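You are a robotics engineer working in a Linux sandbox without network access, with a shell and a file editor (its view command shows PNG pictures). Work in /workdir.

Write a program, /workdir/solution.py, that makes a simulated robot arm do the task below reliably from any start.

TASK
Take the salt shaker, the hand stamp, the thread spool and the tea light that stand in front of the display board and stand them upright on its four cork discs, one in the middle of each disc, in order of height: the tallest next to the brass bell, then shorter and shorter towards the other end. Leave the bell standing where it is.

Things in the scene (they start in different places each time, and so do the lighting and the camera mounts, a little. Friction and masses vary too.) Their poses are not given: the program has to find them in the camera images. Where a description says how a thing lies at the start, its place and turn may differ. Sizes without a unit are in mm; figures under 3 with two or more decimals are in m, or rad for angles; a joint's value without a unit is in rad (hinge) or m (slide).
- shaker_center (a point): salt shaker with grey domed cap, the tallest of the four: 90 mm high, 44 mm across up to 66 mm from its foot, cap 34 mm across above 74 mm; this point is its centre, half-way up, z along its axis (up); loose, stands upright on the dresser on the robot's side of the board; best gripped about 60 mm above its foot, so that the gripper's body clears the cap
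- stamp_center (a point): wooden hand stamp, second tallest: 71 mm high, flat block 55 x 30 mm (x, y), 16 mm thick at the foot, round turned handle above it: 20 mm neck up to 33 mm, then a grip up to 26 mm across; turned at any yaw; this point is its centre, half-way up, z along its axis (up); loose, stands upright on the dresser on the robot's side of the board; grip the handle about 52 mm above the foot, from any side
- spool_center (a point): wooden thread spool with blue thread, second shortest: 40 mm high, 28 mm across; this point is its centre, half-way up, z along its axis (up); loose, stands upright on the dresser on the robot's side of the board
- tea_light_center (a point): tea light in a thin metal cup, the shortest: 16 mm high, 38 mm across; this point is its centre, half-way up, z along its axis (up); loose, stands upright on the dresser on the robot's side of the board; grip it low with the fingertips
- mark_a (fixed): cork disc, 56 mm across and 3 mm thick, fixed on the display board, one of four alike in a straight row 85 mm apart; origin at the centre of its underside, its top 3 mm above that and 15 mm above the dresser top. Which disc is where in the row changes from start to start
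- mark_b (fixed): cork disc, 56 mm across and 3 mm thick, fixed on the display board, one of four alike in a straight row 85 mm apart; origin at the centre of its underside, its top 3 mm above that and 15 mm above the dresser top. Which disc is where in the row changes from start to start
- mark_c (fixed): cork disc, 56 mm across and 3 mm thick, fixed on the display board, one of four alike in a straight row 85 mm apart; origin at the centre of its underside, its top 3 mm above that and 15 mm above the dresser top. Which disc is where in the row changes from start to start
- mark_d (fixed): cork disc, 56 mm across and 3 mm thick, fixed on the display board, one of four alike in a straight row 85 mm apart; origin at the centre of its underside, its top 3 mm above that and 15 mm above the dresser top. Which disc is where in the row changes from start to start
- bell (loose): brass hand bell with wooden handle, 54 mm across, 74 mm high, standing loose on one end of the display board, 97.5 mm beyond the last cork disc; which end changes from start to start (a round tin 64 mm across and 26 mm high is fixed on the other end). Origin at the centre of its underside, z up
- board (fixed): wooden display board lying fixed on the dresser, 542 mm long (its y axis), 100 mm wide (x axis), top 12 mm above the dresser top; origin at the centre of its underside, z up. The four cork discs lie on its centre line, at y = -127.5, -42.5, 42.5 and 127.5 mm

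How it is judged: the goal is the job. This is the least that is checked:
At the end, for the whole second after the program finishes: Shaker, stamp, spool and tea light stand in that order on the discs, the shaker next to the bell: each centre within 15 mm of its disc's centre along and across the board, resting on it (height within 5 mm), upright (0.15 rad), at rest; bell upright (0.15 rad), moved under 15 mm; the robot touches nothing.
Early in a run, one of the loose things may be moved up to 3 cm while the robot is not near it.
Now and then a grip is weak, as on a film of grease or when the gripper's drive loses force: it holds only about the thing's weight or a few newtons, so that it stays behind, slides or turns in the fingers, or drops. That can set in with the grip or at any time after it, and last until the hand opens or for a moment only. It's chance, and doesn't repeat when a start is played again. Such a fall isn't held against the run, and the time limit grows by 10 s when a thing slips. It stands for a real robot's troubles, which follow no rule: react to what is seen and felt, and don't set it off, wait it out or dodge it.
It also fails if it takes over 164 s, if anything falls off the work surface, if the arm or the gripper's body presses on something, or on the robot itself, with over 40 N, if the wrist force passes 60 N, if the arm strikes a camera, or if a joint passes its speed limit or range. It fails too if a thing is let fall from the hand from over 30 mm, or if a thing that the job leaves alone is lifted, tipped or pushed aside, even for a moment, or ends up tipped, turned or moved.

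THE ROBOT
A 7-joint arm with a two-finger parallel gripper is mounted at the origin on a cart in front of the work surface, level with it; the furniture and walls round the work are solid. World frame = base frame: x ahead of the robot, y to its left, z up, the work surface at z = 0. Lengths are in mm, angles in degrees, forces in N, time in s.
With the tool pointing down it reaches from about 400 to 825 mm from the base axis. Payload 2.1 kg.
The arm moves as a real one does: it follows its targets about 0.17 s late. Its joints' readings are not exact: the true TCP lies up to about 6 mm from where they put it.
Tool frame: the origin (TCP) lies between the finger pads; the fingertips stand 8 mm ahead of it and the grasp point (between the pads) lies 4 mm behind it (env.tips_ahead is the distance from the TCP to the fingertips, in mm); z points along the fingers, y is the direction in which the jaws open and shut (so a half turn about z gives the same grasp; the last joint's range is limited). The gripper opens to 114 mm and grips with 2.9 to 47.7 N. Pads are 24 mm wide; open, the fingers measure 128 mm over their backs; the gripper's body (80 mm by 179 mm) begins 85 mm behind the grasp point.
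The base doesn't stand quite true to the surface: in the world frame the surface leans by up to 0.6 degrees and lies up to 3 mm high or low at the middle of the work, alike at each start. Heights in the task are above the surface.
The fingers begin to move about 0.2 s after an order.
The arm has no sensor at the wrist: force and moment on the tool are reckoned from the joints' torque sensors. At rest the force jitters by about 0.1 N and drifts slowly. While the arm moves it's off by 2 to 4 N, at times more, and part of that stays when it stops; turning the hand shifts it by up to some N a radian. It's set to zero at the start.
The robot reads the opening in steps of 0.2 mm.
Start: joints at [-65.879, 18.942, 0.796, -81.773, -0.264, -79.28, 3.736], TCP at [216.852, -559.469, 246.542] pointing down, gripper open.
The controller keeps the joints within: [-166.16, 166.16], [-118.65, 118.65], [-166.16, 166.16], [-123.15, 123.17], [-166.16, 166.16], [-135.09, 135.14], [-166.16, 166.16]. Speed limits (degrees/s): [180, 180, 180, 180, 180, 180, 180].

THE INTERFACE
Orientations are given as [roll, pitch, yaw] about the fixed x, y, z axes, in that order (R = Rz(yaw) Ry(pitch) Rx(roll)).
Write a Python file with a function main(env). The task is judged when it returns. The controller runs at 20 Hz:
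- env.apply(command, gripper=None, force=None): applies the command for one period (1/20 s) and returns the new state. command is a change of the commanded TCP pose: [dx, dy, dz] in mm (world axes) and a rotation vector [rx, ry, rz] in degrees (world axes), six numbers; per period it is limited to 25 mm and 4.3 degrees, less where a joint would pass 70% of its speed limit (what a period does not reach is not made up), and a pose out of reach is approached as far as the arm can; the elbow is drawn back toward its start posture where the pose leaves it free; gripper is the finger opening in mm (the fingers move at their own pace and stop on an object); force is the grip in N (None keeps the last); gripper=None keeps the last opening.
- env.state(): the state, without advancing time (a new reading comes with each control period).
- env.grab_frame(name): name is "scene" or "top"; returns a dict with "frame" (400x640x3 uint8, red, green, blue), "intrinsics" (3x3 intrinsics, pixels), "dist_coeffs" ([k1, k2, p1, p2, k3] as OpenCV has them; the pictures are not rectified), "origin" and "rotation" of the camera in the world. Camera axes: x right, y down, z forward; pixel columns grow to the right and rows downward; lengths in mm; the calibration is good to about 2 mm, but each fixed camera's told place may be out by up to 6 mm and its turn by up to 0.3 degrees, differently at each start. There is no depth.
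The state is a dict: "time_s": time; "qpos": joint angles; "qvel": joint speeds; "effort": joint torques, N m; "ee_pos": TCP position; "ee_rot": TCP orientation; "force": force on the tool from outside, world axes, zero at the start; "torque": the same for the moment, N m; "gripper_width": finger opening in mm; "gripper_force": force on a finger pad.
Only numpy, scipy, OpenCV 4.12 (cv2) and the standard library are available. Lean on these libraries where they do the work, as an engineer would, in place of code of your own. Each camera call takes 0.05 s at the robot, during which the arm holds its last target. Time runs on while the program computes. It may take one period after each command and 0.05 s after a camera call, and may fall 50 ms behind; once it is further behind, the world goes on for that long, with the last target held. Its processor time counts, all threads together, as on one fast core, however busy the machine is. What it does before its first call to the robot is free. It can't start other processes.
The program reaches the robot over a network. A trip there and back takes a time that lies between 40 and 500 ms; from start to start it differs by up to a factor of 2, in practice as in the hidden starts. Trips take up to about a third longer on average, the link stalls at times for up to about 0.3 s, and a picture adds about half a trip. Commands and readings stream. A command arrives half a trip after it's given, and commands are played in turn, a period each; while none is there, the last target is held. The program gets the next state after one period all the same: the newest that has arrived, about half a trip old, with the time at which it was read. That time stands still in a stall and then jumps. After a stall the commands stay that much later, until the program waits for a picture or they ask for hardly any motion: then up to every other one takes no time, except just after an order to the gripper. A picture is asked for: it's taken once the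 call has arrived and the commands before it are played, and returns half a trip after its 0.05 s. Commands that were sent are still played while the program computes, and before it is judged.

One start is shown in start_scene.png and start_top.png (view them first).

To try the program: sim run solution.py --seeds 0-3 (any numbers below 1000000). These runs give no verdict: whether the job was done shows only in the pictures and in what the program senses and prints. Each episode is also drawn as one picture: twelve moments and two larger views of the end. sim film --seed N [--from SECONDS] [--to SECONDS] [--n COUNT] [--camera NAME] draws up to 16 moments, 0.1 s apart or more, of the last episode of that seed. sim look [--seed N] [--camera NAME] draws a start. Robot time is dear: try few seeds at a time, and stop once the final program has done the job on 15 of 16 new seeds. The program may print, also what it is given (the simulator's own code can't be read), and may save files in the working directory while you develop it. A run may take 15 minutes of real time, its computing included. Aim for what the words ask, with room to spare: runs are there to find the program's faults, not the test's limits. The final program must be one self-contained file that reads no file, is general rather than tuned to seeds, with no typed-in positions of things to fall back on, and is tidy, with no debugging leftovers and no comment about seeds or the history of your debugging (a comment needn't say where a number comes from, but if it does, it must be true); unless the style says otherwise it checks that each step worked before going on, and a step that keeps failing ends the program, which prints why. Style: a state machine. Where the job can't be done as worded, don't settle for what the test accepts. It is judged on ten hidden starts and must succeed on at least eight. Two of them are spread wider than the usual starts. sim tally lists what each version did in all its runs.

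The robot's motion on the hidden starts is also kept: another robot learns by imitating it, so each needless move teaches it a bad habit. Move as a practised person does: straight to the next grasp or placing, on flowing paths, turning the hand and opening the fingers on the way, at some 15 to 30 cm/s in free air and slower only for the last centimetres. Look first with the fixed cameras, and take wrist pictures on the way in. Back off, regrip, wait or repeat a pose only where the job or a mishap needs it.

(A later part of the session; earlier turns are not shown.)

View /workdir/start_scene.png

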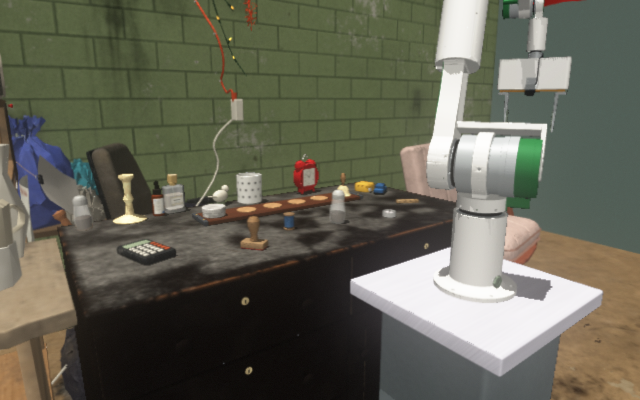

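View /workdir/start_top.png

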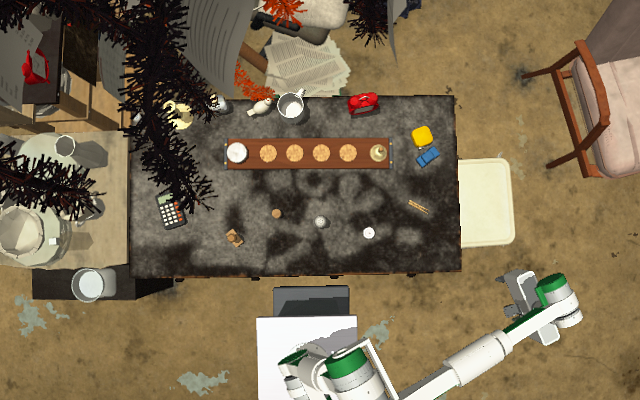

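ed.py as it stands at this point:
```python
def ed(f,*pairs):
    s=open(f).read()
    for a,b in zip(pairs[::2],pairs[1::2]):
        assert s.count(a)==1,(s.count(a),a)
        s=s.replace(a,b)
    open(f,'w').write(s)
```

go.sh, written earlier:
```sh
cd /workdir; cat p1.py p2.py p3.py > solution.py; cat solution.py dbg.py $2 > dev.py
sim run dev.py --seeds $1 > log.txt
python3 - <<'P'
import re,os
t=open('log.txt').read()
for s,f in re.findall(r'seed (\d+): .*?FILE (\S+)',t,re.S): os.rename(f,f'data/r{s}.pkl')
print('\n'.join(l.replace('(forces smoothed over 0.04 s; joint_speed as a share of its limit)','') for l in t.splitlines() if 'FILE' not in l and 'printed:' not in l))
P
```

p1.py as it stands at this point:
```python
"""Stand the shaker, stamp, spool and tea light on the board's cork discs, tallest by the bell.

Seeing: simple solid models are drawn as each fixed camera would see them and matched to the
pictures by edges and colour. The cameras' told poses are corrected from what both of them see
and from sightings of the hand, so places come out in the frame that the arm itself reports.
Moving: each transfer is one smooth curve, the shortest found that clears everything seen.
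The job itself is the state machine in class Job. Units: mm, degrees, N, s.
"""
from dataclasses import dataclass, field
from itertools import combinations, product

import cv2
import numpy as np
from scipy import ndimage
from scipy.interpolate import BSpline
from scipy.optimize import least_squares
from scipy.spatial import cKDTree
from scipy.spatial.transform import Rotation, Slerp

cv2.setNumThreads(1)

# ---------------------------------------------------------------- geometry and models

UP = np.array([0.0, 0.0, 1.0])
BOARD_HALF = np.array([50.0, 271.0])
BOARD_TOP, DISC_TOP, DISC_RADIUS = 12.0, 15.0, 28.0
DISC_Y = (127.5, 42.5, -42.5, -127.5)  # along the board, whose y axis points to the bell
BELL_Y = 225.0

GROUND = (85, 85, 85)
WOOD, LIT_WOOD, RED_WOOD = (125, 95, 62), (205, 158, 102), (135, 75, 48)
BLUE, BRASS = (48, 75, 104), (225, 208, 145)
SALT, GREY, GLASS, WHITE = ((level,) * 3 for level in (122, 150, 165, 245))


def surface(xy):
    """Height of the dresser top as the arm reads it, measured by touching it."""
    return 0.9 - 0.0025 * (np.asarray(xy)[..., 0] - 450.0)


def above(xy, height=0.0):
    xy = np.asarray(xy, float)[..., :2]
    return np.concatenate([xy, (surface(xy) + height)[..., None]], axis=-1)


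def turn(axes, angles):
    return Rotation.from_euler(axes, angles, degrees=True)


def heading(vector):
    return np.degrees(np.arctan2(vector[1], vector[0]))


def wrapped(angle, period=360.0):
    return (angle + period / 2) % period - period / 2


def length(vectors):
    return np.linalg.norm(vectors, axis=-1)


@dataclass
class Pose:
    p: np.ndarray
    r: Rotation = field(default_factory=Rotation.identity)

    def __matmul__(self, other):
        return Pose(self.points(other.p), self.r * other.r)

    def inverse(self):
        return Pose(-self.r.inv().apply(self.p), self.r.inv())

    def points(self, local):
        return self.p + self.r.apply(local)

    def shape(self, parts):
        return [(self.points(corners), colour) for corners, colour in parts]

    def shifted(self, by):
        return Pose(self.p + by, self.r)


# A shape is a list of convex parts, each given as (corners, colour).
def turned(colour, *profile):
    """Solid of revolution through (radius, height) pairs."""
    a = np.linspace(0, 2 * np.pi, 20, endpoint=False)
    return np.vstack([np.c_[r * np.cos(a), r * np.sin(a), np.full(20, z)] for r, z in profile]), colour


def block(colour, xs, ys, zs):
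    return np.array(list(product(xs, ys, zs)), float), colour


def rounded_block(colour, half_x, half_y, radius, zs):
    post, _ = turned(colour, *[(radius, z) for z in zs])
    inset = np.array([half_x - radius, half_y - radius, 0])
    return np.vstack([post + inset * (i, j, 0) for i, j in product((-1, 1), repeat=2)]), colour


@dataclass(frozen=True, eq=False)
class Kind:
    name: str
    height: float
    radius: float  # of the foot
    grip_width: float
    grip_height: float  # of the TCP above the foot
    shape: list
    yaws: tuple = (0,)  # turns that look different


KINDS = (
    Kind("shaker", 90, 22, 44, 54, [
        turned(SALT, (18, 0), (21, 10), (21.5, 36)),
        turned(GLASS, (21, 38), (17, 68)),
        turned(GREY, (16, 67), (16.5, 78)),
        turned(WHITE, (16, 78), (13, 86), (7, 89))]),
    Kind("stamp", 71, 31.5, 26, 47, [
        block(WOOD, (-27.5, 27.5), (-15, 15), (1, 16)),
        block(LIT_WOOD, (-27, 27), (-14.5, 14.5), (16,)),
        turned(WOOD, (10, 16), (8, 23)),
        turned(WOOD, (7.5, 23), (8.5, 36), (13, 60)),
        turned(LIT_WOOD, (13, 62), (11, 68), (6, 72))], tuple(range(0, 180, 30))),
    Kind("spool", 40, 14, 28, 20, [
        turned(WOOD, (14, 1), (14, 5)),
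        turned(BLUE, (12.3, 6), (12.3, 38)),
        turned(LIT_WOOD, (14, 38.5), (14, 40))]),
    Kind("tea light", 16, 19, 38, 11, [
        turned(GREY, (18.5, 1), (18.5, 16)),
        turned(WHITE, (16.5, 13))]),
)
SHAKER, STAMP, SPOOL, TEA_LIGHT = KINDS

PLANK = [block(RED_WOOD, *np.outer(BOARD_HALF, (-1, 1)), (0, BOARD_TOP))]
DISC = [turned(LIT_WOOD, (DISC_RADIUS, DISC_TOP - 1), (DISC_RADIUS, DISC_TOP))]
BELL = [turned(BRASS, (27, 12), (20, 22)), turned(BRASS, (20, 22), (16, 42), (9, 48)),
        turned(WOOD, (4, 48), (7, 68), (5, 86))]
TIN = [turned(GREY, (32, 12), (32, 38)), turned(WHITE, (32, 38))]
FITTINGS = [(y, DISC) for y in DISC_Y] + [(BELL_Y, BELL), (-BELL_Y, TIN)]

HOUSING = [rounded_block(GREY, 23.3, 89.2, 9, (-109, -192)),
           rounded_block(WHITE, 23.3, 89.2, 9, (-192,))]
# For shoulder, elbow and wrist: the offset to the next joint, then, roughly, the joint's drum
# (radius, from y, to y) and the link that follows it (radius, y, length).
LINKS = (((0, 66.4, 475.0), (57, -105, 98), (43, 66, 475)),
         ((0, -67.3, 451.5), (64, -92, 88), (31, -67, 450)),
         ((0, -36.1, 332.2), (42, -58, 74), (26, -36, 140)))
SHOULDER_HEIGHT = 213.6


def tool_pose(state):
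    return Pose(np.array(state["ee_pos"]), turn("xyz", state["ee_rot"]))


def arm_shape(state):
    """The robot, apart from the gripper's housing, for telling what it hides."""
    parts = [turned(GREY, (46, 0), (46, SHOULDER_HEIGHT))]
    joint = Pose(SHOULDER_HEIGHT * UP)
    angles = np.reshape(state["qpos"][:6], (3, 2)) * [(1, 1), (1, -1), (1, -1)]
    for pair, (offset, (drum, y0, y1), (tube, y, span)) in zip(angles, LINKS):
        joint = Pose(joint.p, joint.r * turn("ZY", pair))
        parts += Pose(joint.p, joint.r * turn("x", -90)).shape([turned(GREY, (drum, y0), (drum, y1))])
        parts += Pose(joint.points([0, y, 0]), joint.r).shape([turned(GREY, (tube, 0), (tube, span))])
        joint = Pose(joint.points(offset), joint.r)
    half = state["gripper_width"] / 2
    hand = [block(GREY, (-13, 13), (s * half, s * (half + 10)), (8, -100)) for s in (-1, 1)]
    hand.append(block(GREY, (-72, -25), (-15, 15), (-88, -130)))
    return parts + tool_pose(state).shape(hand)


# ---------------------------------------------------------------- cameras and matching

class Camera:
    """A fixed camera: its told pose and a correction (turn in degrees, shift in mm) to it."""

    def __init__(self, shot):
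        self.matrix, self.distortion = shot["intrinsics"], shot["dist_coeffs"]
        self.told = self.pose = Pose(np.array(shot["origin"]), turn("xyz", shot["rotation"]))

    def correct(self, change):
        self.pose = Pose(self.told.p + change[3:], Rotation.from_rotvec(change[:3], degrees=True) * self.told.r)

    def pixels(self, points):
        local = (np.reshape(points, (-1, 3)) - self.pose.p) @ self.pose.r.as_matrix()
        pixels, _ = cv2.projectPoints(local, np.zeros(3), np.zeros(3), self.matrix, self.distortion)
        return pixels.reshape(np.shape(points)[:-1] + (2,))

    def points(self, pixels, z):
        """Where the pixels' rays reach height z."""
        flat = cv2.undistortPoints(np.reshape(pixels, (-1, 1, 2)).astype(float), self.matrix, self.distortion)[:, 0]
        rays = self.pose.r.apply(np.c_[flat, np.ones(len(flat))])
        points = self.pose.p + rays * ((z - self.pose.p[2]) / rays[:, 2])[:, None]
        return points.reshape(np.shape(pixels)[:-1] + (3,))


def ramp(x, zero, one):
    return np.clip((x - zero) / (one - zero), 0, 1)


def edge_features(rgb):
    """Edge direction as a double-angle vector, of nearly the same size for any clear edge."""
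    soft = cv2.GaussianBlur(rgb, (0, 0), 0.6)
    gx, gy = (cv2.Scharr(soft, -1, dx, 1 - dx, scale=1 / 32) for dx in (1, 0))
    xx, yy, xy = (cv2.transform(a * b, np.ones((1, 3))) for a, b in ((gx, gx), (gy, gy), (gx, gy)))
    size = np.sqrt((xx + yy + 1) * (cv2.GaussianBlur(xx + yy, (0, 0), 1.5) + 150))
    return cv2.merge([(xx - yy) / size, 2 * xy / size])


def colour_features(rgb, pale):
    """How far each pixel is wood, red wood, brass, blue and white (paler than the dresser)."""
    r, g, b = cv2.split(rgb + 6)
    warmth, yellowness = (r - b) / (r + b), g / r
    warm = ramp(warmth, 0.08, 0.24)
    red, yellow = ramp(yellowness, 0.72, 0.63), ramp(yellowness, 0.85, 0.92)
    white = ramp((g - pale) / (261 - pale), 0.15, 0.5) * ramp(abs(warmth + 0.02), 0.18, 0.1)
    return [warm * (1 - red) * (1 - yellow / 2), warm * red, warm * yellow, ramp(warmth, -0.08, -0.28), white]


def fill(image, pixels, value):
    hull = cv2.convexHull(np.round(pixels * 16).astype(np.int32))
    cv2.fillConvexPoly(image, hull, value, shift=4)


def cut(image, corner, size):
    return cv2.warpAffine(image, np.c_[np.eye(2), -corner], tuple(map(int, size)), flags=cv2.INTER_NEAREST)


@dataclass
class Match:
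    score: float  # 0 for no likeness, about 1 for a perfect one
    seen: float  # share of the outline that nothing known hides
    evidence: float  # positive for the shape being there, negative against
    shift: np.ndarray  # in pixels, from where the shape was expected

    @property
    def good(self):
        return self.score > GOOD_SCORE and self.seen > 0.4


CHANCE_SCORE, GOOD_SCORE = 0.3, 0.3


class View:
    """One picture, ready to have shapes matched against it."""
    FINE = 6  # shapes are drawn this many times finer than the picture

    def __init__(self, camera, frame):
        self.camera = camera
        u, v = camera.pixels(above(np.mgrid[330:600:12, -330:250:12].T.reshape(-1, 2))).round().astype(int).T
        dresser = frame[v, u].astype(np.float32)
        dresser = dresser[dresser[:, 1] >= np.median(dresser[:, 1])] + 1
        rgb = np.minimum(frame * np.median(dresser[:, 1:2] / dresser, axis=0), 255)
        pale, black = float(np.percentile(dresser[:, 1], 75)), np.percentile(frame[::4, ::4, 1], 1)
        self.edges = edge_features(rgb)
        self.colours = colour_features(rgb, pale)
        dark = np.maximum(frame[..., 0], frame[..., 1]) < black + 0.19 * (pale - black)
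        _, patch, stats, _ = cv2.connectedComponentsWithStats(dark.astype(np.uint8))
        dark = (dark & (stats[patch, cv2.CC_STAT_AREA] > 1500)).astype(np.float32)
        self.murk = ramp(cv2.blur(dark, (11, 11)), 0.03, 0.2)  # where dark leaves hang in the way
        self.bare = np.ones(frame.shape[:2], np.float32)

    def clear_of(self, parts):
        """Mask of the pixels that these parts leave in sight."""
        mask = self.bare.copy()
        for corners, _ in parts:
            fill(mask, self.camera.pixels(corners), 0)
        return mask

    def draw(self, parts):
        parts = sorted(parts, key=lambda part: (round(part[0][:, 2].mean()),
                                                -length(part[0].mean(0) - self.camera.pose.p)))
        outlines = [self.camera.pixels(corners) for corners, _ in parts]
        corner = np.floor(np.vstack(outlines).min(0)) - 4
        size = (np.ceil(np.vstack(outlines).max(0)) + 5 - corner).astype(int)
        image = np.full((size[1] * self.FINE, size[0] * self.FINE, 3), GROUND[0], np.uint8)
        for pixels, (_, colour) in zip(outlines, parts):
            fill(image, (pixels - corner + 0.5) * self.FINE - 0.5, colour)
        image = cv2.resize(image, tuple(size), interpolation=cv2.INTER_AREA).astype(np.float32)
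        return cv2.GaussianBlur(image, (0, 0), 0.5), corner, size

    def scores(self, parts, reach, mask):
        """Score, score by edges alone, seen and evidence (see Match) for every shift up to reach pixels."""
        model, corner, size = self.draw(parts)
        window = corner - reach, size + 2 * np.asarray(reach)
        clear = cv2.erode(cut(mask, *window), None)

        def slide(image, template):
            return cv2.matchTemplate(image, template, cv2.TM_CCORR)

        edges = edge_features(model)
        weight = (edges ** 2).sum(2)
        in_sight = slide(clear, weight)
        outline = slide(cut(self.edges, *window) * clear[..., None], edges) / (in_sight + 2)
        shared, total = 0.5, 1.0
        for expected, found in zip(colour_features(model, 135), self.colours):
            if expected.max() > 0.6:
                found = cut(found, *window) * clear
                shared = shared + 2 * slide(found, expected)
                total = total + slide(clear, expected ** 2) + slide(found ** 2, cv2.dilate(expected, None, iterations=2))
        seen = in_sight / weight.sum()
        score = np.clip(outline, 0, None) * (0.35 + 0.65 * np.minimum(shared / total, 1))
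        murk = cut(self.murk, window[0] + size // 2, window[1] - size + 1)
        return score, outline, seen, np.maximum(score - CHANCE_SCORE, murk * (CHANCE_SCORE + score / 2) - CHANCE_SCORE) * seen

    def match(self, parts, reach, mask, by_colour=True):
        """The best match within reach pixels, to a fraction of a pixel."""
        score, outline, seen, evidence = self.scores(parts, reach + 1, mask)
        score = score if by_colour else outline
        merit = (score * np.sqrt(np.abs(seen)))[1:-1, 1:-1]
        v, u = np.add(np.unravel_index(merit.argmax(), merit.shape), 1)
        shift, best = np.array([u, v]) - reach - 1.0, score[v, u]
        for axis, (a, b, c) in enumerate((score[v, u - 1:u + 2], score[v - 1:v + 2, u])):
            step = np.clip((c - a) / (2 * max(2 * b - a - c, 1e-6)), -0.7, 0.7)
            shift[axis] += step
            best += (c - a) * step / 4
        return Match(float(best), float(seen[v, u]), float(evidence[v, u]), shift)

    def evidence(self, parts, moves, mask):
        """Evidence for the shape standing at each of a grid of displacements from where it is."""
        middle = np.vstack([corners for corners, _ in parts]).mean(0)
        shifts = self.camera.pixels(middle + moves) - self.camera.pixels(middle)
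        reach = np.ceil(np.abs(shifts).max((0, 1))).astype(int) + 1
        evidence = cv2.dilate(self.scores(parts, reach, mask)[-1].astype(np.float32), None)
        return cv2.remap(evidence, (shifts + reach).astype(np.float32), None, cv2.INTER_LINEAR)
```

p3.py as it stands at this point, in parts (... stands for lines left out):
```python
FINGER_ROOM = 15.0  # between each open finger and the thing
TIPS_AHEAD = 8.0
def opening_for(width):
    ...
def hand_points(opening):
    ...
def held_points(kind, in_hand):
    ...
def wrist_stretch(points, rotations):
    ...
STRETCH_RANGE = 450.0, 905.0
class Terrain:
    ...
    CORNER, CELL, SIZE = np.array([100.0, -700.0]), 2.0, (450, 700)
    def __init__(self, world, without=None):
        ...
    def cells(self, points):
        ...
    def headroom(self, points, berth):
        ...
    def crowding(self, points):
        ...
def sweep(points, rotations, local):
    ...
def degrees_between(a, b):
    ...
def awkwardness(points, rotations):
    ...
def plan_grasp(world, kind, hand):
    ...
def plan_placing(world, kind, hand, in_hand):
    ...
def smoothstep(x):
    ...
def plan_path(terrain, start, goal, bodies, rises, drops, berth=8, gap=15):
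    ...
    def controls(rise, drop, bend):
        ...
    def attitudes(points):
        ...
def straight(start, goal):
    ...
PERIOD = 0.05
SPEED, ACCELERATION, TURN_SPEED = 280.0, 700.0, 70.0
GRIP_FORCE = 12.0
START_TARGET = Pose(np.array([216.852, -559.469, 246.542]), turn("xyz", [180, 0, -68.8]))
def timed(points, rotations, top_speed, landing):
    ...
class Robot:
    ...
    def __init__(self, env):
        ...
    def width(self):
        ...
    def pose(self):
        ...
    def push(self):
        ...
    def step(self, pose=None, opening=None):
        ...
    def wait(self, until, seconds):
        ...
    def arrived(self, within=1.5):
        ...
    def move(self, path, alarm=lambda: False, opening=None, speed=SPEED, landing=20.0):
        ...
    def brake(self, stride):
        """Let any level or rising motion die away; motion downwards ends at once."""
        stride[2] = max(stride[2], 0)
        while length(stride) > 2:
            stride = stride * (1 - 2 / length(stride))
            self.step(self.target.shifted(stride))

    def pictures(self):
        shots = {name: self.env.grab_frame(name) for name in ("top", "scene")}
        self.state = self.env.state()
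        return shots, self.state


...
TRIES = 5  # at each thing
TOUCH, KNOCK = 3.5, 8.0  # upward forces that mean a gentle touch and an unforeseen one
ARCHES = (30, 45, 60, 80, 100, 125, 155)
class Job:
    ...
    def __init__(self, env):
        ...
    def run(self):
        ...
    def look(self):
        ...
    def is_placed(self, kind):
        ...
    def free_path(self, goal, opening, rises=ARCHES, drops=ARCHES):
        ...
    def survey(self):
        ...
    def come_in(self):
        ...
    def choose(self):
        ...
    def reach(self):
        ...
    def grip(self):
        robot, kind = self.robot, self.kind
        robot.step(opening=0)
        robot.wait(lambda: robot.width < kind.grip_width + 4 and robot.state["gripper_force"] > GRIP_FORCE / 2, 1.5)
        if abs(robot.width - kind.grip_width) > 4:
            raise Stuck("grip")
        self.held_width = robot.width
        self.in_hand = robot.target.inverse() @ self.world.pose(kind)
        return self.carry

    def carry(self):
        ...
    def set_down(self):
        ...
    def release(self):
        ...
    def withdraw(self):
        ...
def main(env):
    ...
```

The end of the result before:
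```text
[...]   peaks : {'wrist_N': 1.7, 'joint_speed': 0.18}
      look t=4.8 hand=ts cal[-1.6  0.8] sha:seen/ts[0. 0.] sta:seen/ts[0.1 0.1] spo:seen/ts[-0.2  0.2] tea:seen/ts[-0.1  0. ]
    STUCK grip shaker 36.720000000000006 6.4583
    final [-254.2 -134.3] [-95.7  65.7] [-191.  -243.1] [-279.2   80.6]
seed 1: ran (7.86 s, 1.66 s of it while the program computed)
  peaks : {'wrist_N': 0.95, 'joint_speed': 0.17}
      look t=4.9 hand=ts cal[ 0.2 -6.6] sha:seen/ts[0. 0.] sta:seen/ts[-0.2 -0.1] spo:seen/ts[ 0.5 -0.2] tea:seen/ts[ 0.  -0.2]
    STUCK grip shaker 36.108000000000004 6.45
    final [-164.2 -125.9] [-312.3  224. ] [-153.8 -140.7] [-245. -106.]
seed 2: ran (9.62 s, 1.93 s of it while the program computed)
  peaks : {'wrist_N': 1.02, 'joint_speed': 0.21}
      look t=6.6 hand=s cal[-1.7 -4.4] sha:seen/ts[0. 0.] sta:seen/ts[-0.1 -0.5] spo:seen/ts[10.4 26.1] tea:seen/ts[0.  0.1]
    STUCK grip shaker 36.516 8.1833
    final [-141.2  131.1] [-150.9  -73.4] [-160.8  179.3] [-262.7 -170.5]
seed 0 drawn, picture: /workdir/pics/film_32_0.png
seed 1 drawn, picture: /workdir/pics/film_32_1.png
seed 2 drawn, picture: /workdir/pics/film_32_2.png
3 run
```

```bash
cd /workdir; cat > lg.py <<'E'
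import pickle,sys,numpy as np
np.set_printoptions(suppress=True,precision=1,linewidth=200)
r=pickle.load(open(f'data/r{sys.argv[1]}.pkl','rb'))
for i,(p,o,s,n) in enumerate(r['log']):
    if float(sys.argv[2])<=s['time_s']<=float(sys.argv[3]) and i%int((sys.argv+[1])[4])==0: print(n,'%.2f'%s['time_s'],p,s['ee_pos'],s['force'],o,'%.1f %.1f'%(s['gripper_width'],s['gripper_force']))
E
python3 lg.py 1 5.4 7; sim film --seed 1 --from 6 --to 7.8 --n 4
```

View /workdir/pics/film_32_1.png

```text
reach 5.40 [ 522.6 -147.3   74. ] [ 523.3 -144.3  108. ] [0.7 0.7 2.3] None 74.1 0.0
reach 5.45 [ 522.6 -147.3   69. ] [ 523.8 -145.7  103.7] [-0.1  0.1  1.5] None 74.1 0.0
reach 5.50 [ 522.6 -147.3   65.1] [ 524.3 -146.9   97.5] [0.4 0.5 0.7] None 74.1 0.0
reach 5.55 [ 522.6 -147.3   62.1] [ 524.5 -147.8   90.6] [1.1 1.1 0.4] None 74.1 0.0
reach 5.60 [ 522.6 -147.3   59.6] [ 524.2 -148.6   83.7] [-1.2  1.8  0.2] None 74.1 0.0
reach 5.65 [ 522.6 -147.3   57.8] [ 523.5 -149.    77.5] [ 0.1  0.9 -0.6] None 74.1 0.0
reach 5.70 [ 522.6 -147.3   56.3] [ 522.8 -148.5   72.2] [0.3 0.3 0.7] None 74.1 0.0
reach 5.75 [ 522.6 -147.3   55.3] [ 522.3 -148.    67.9] [1.1 0.6 1. ] None 74.1 0.0
reach 5.80 [ 522.6 -147.3   54.7] [ 522.  -147.7   64.4] [0.9 0.  0.4] None 74.1 0.0
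grip 5.85 [ 522.6 -147.3   54.7] [ 522.  -147.6   61.6] [0.2 0.2 0.4] 0 74.1 0.0
grip 5.90 [ 522.6 -147.3   54.7] [ 522.2 -147.5   59.4] [-0.2  1.4  0.5] None 74.1 0.0
grip 5.95 [ 522.6 -147.3   54.7] [ 522.3 -147.4   57.7] [-0.4  1.6  0.4] None 74.1 0.0
grip 6.00 [ 522.6 -147.3   54.7] [ 522.4 -147.3   56.6] [-1.3  0.7  0.8] None 74.1 0.0
grip 6.05 [ 522.6 -147.3   54.7] [ 522.5 -147.3   55.8] [0.  0.9 0.8] None 74.1 0.0
grip 6.10 [ 522.6 -147.3   54.7] [ 522.5 -147.2   55.4] [0.  1.1 0.8] None 74.1 0.0
grip 6.15 [ 522.6 -147.3   54.7] [ 522.4 -147.2   55.1] [-0.2  1.1  0.6] None 71.8 0.0
grip 6.20 [ 522.6 -147.3   54.7] [ 522.3 -147.1   54.8] [-0.5  1.2  0.7] None 66.7 0.0
grip 6.25 [ 522.6 -147.3   54.7] [ 522.1 -147.1   54.6] [-0.5  1.3  0.8] None 60.4 0.0
grip 6.30 [ 522.6 -147.3   54.7] [ 521.9 -147.1   54.4] [-0.7  1.3  0.4] None 53.9 0.0
grip 6.35 [ 522.6 -147.3   54.7] [ 521.6 -147.    54.2] [-0.8  1.   0.1] None 47.1 0.0
grip 6.40 [ 522.6 -147.3   54.7] [ 521.4 -147.    54. ] [-0.9  1.1  0.7] None 40.4 0.0
grip 6.45 [ 522.6 -147.3   54.7] [ 521.3 -146.9   53.9] [-0.5  1.3  1.3] None 36.1 12.0
picture: /workdir/pics/part_0_1.png
```

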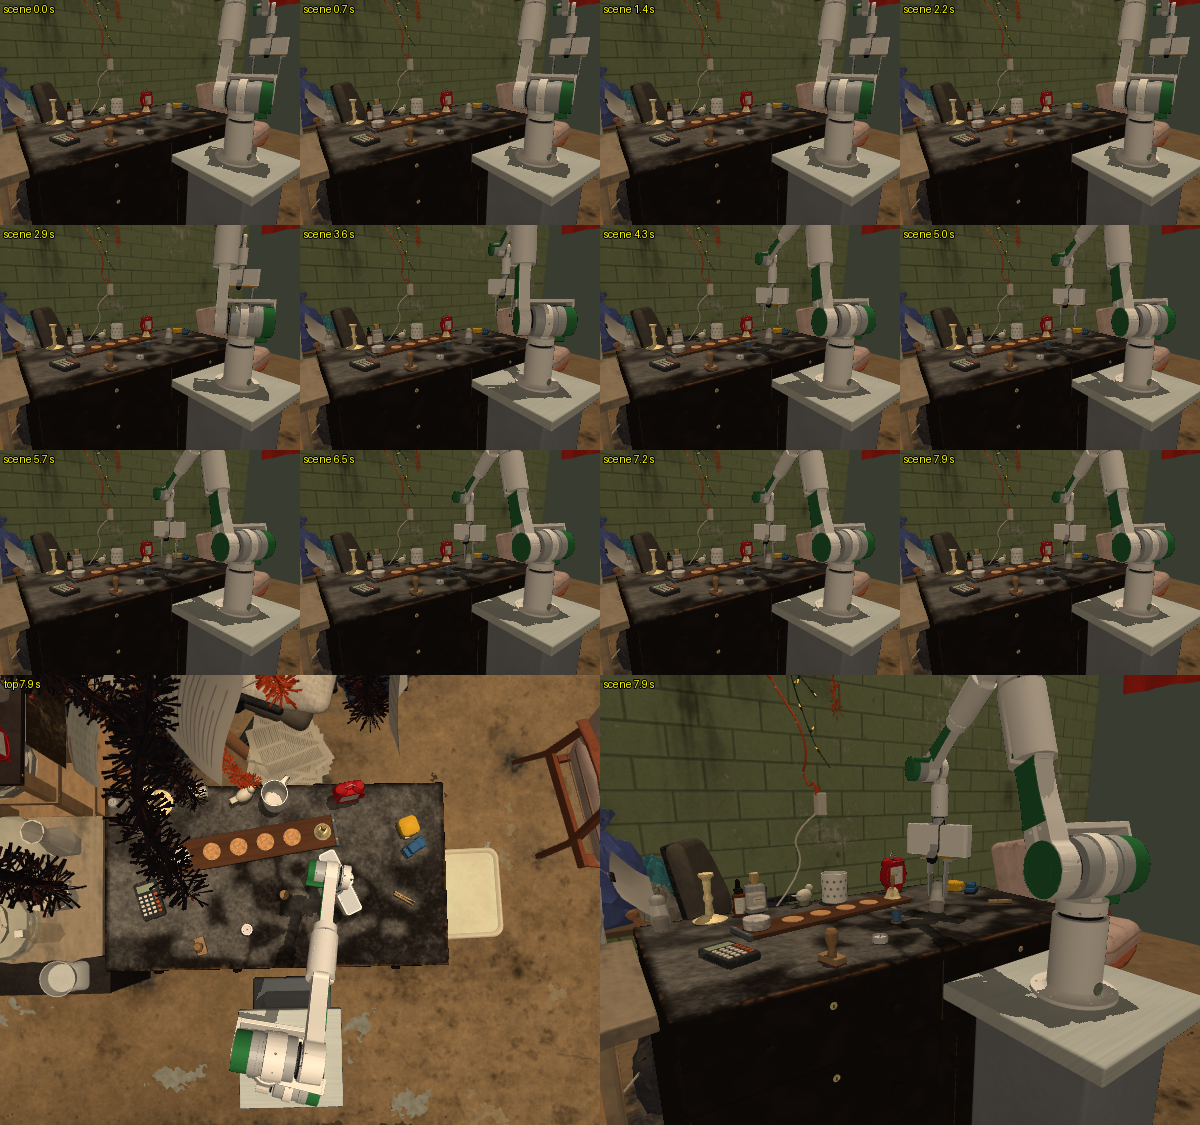

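```bash
cd /workdir; python3 - <<'E'
from ed import ed
ed('p1.py','Kind("shaker", 90, 22, 44, 54','Kind("shaker", 90, 22, 38, 54')
ed('p3.py',"""        robot.step(opening=0)
        robot.wait(lambda: robot.width < kind.grip_width + 4 and robot.state["gripper_force"] > GRIP_FORCE / 2, 1.5)
        if abs(robot.width - kind.grip_width) > 4:""","""        robot.close()
        if abs(robot.width - kind.grip_width) > 7:""",
"    def pictures(self):",'''    def close(self):
        """Shut the fingers until they stop."""
        wide, readings = self.width, {}

        def stopped():
            readings[self.state["time_s"]] = self.width
            last = list(readings.values())[-2:]
            return len(last) == 2 and last[1] < wide - 3 and abs(last[1] - last[0]) < 0.7

        self.step(opening=0)
        self.wait(stopped, 2.0)

    def pictures(self):''')
E
bash go.sh 0-3
```

```text
seed 0: ran (31.9 s, 2.42 s of it while the program computed)
  peaks : {'wrist_N': 7.68, 'joint_speed': 0.22}
      look t=4.8 hand=ts cal[-1.5  0.8] sha:seen/ts[0. 0.] sta:seen/ts[0.1 0.1] spo:seen/ts[-0.2  0.2] tea:seen/ts[-0.1  0. ]
    9.4 shaker w 36.5/36.5 dz -0.5 tgt -2.7 push 4.2  look t=10.1 hand=ts cal[ 0.4 -0.8] sha:hidd/ts[0. 0.] sta:seen/ts[ 9.8 13.3] spo:seen/ts[-0.1 -0. ] tea:seen/ts[-0.1  0.1]
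    14.8 stamp w 25.3/25.3 dz -0.3 tgt -2.4 push 3.6  look t=15.6 hand=ts cal[-0.3 -0.2] sha:seen/ts[0.8 0.3] sta:hidd/ts[0. 0.] spo:seen/ts[ 0.3 -0.1] tea:seen/ts[0. 0.]
    21.1 spool w 27.7/27.7 dz 0.1 tgt -1.0 push 3.8  look t=21.8 hand=ts cal[ 0.6 -0.4] sha:seen/ts[0.  0.1] sta:seen/ts[ 2.1 -0.4] spo:seen/ts[0. 0.] tea:seen/ts[ 0. -0.]
    27.8 tea light w 36.5/36.5 dz -0.3 tgt -3.6 push 3.6  look t=28.6 hand=ts cal[-0.3 -0.3] sha:seen/ts[ 0.1 -0.1] sta:seen/ts[0.6 0.7] spo:seen/ts[ 3.5 -7.7] tea:seen/s[-1.6  3.2]
      look t=30.4 hand=ts cal[ 0.1 -0. ] sha:seen/ts[-0. -0.] sta:seen/ts[-0.2  0. ] spo:seen/ts[0. 0.] tea:seen/s[-3.8  1.5]
    final [0.9 0.6] [2.6 0.4] [ 3.5 -7.7] [-5.2  4.6]
seed 1: ran (34.94 s, 2.43 s of it while the program computed)
  peaks : {'wrist_N': 7.39, 'joint_speed': 0.35}
      look t=4.9 hand=ts cal[ 0.2 -6.6] sha:seen/ts[0. 0.] sta:seen/ts[-0.2 -0.1] spo:seen/ts[ 0.4 -0.3] tea:seen/ts[ 0.  -0.2]
    9.0 shaker w 36.1/36.1 dz -0.7 tgt -2.7 push 3.9  look t=9.6 hand=ts cal[-0.3  0. ] sha:seen/s[-14.8  11.2] sta:seen/ts[ -9.3 -18.7] spo:seen/ts[0. 0.] tea:seen/ts[-0.   0.6]
    13.2 shaker w 36.1/36.1 dz -0.1 tgt -1.0 push 3.7  look t=13.8 hand=ts cal[ 0.1 -0.5] sha:seen/s[-11.9   0. ] sta:seen/ts[0.2 0.1] spo:seen/ts[0. 0.] tea:seen/ts[-0.2  0.2]
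    20.4 stamp w 24.7/24.7 dz -1.0 tgt -2.7 push 4.2  look t=21.0 hand=ts cal[ 0.2 -0.4] sha:seen/st[ 8.1 -6.8] sta:seen/s[-16.1  10.2] spo:seen/ts[-0.4  0.3] tea:seen/ts[0. 0.]
    25.2 stamp w 24.7/24.7 dz -3.3 tgt -5.0 push 2.0  look t=25.8 hand=s cal[0.  0.1] sha:seen/ts[ 4.  -0.1] sta:seen/s[-14.2   2.1] spo:seen/ts[-0.1  0. ] tea:seen/ts[0. 0.]
    30.9 spool w 27.7/27.7 dz 0.1 tgt -1.5 push 4.1  look t=31.5 hand=ts cal[ 0.1 -0.2] sha:seen/ts[-0.1  0.2] sta:seen/st[ 3.9 -6.1] spo:seen/t[-12.8 -16.1] tea:seen/ts[-0.3 -0. ]
    STUCK grip spool 0.408 33.5333
    final [ 0.2 -6.5] [-10.4  -4. ] [-12.8 -16.1] [-245.4 -105. ]
seed 2: ran (37.41 s, 2.6 s of it while the program computed)
  peaks : {'wrist_N': 7.78, 'joint_speed': 0.34}
      look t=6.4 hand=s cal[-1.7 -4.4] sha:seen/ts[0. 0.] sta:seen/ts[-0.2 -0.5] spo:seen/ts[10.3 26. ] tea:seen/ts[0.  0.1]
    10.5 shaker w 36.7/36.1 dz 0.0 tgt -2.1 push 3.5  look t=11.2 hand=ts cal[-0.4 -0.3] sha:hidd/ts[0. 0.] sta:seen/ts[-0.5  0.9] spo:seen/ts[0. 0.] tea:seen/ts[ 0. -0.]
    16.1 stamp w 25.5/24.7 dz 1.1 tgt -1.0 push 4.2  look t=16.8 hand=ts cal[-0.9 -0.7] sha:hidd/ts[0. 0.] sta:seen/s[4.9 7.8] spo:seen/ts[-0.3  0.3] tea:seen/ts[-0.  0.]
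    20.4 stamp w 25.3/25.3 dz -0.3 tgt -1.5 push 3.9  look t=21.1 hand=ts cal[-0.1 -0.8] sha:hidd/ts[0. 0.] sta:seen/s[-9.2  1.4] spo:seen/ts[0. 0.] tea:seen/ts[ 0. -0.]
    26.3 spool w 27.7/27.7 dz 0.1 tgt -1.0 push 4.0  look t=27.0 hand=ts cal[-0.6  0.2] sha:seen/t[ 2.3 -2.4] sta:seen/s[ 3.3 -1.1] spo:hidd/ts[0. 0.] tea:seen/ts[ 0.1 -1.3]
    33.0 tea light w 36.9/36.9 dz -0.1 tgt -2.1 push 3.7  look t=33.7 hand=ts cal[-0.5  0.4] sha:seen/t[-0.2 -0. ] sta:seen/st[ 8.3 -4.4] spo:seen/ts[-3.1 -0.5] tea:seen/s[-19.4  24.5]
    STUCK grip tea light 0.408 35.9667
    final [ 2.2 -2.5] [ 2.4 -4.1] [-3.1 -0.5] [-19.4  24.5]
seed 3: ran (41.66 s, 2.96 s of it while the program computed)
  peaks : {'wrist_N': 10.93, 'joint_speed': 0.36}
      look t=4.8 hand=ts cal[-2.1 -4. ] sha:hidd/ts[0. 0.] sta:seen/ts[0.1 0.1] spo:seen/ts[-0.1 -0. ] tea:seen/t[ 0.1 -0.2]
    11.1 stamp w 24.9/24.9 dz -1.2 tgt -3.3 push 3.5  look t=11.7 hand=ts cal[-0.2 -0.3] sha:seen/ts[-19.5   0.2] sta:hidd/ts[0. 0.] spo:seen/ts[0. 0.] tea:seen/ts[0.1 0. ]
    17.2 shaker w 36.3/36.3 dz -0.1 tgt -1.0 push 3.6  look t=17.9 hand=ts cal[ 0.4 -0.2] sha:seen/s[-10.1   8. ] sta:seen/ts[1.4 0.6] spo:seen/ts[ 0. -0.] tea:seen/ts[0. 0.]
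    22.7 spool w 27.7/27.7 dz 0.1 tgt -1.0 push 3.9  look t=23.4 hand=ts cal[-0.4  0. ] sha:seen/ts[ 7.9 -6.1] sta:seen/ts[-0.6  4. ] spo:seen/ts[0. 0.] tea:seen/ts[ 0. -0.]
    29.4 tea light w 36.7/36.7 dz -0.3 tgt -1.0 push 3.6  look t=30.1 hand=ts cal[-0.4  0.2] sha:seen/ts[-0.  -0.2] sta:seen/ts[ 0.4 -3.9] spo:seen/ts[12.5 -9.7] tea:hidd/ts[0. 0.]
    33.8 spool w 27.1/27.1 dz 0.1 tgt -1.0 push 3.7  look t=34.4 hand=ts cal[ 0.  -0.1] sha:seen/ts[0.1 0.1] sta:seen/ts[-0.3  4. ] spo:seen/s[-10.5  17.1] tea:seen/ts[ 2.1 -1.3]
    37.9 spool w 27.7/27.7 dz -0.4 tgt -1.8 push 3.8  look t=38.6 hand=ts cal[-0.2 -0. ] sha:seen/ts[0.1 0.1] sta:seen/ts[-0.1  1.9] spo:hidd/ts[0. 0.] tea:seen/ts[-0.1  0.1]
      look t=40.2 hand=ts cal[ 0.1 -0.1] sha:seen/ts[-0.3 -0.2] sta:seen/ts[-1.3  1. ] spo:seen/s[-6.6  1.9] tea:seen/ts[ 0.  -0.1]
    final [-2.3  1.7] [-0.5  7.6] [-6.6  1.9] [ 2.  -1.3]
seed 0 drawn, picture: /workdir/pics/film_36_0.png
seed 1 drawn, picture: /workdir/pics/film_36_1.png
seed 2 drawn, picture: /workdir/pics/film_36_2.png
seed 3 drawn, picture: /workdir/pics/film_36_3.png
4 run
```

```bash
cd /workdir; for s in 0 1 3; do sim film --seed $s --from 3.5 --to 11 --n 16 --camera top; done; python3 - <<'E'
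import pickle,cv2,numpy as np
rows=[]
for s,i in((3,1),(3,5),(1,-1),(2,-1),(0,-1)):
    d=pickle.load(open(f'data/r{s}.pkl','rb'))['pics'][i][0]
    rows.append(np.hstack([cv2.resize(d['top']['frame'][110:225,190:430],None,fx=3.5,fy=3.5,interpolation=cv2.INTER_CUBIC),cv2.resize(d['scene']['frame'][135:250,170:410],None,fx=3.5,fy=3.5,interpolation=cv2.INTER_CUBIC)]))
cv2.imwrite('m.png',np.vstack(rows)[...,::-1])
E
ls -t pics | head -3; cp pics/$(ls -t pics | sed -n 2p) m0.png
```

View /workdir/m.png

View /workdir/m0.png

```text
picture: /workdir/pics/part_1_0.png
picture: /workdir/pics/part_2_1.png
picture: /workdir/pics/part_3_3.png
part_3_3.png
part_2_1.png
part_1_0.png
```

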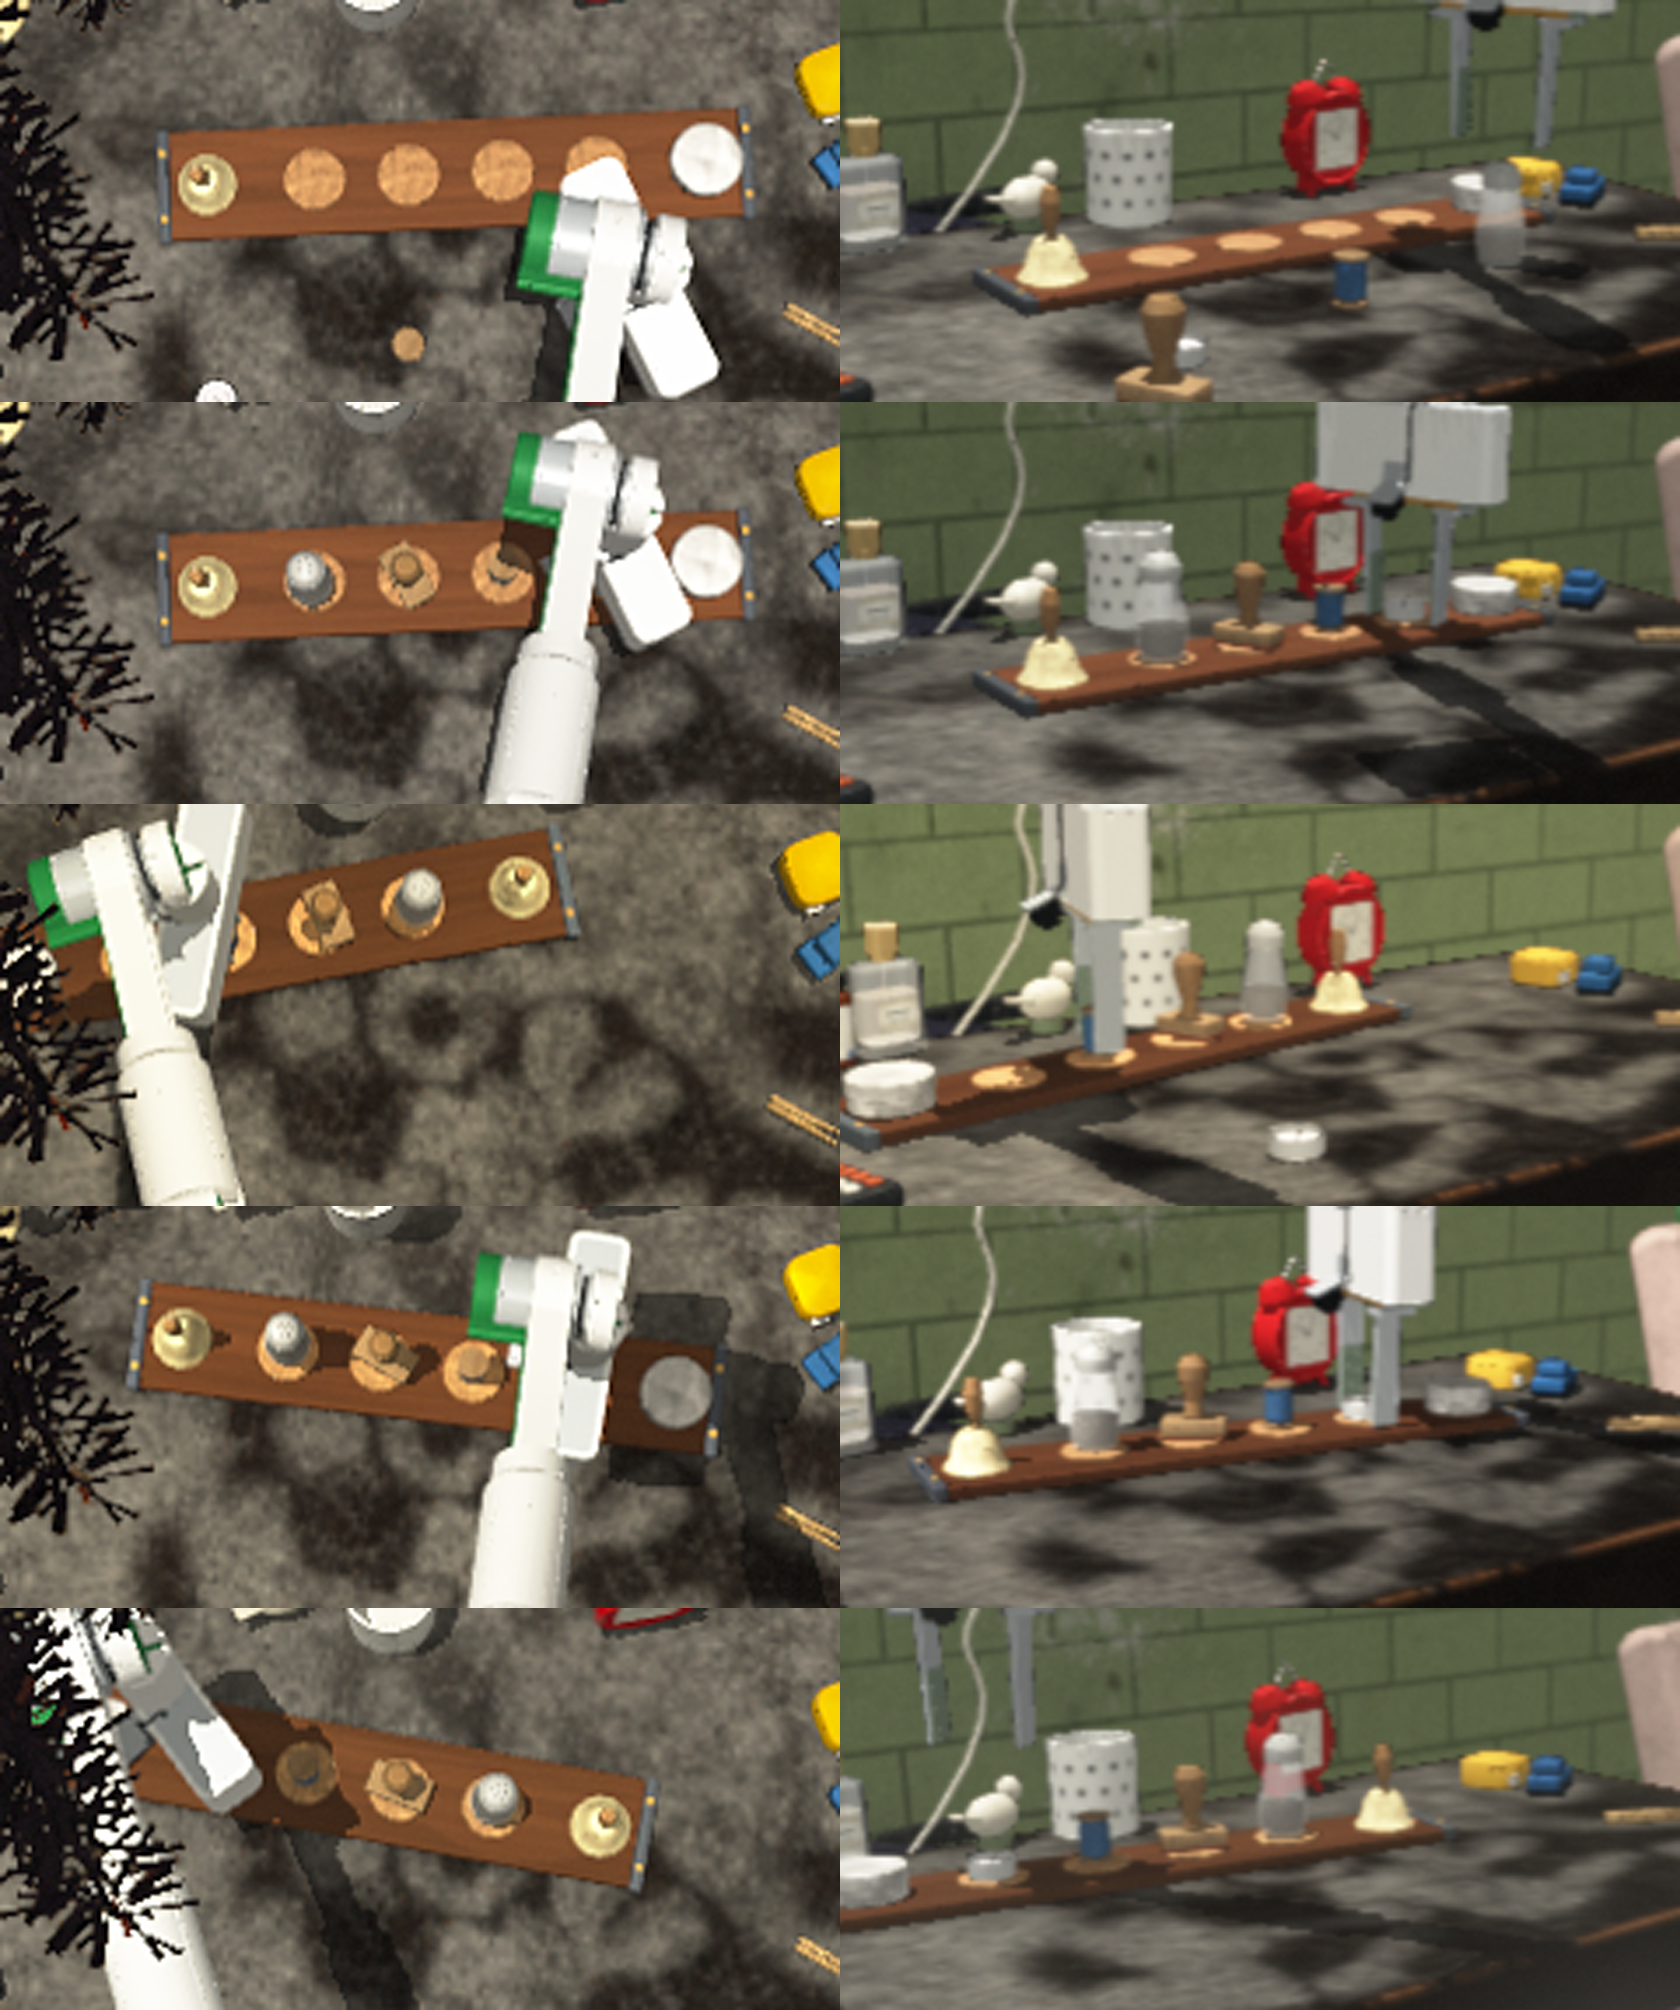

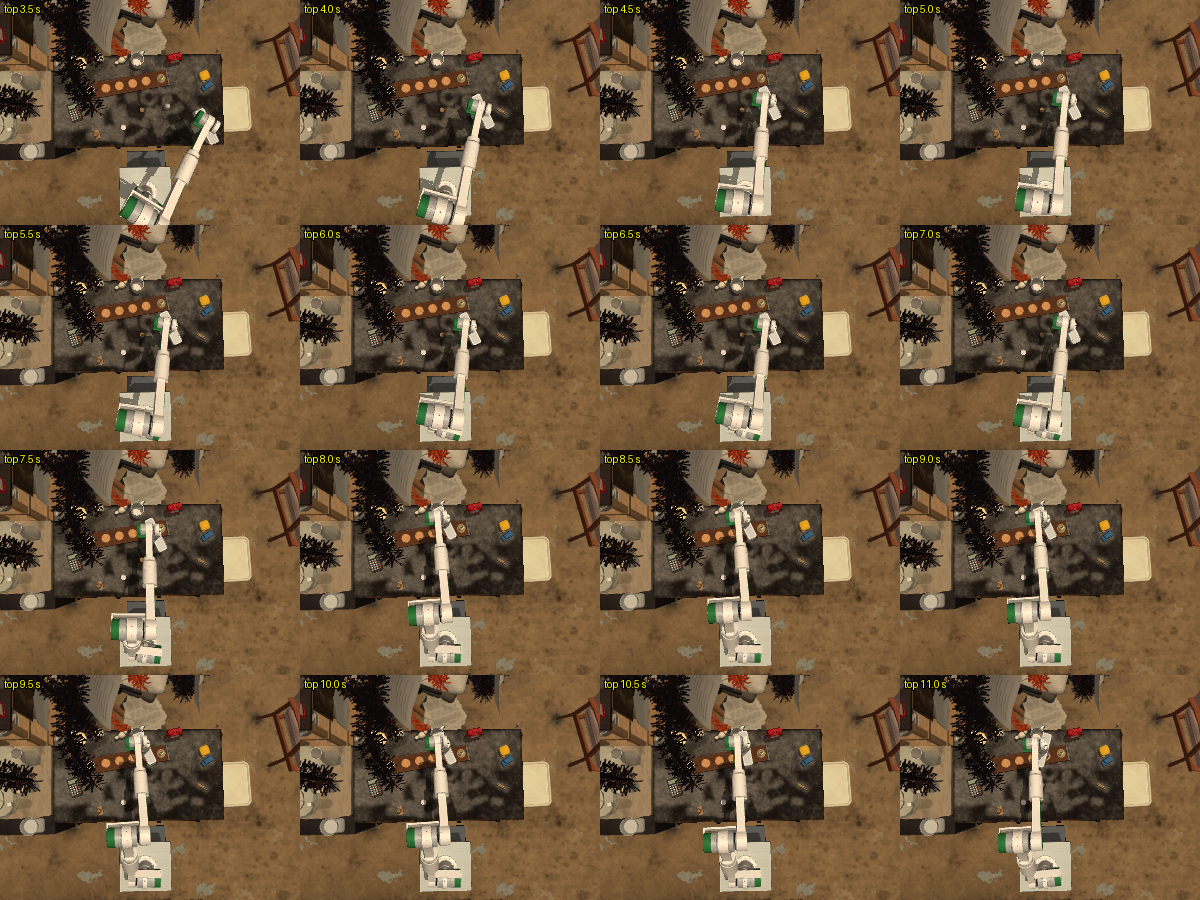

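```bash
cd /workdir; sim film --seed 2 --from 0 --to 7.5 --n 16 --camera top; python3 - <<'E'
exec(open('solution.py').read())
import pickle,glob
np.set_printoptions(suppress=True,precision=0,linewidth=200)
rows=[]
for s,k,t0 in((0,STAMP,3.5),(1,STAMP,3.5),(3,SHAKER,3.5),(2,SPOOL,0)):
    r=pickle.load(open(f'data/r{s}.pkl','rb')); w=World(*r['pics'][0]); w.find_board(); w.find_things()
    p=w.point(w.things[k].sighting); u=(w.cameras['top'].pixels(p)-[315,202])*225/400+[150,112]
    im=cv2.imread(sorted(glob.glob(f'pics/part_*_{s}.png'))[-1]); row=[]
    ts=np.array([l[2]['time_s'] for l in r['log']])
    for i in range(16):
        c=cv2.resize(cv2.getRectSubPix(im,(29,29),(round(u[0])+300*(i%4),round(u[1])+225*(i//4))),None,fx=4,fy=4,interpolation=cv2.INTER_CUBIC)
        t=t0+.5*i; e=r['log'][abs(ts-t).argmin()][2]['ee_pos']; cv2.putText(c,'%.1f %d'%(t,length(e-p)),(2,12),0,.45,(0,255,255)); row.append(c)
    rows.append(np.hstack(row))
cv2.imwrite('m.png',np.vstack(rows))
E
```

View /workdir/m.png

```text
picture: /workdir/pics/part_4_2.png
```

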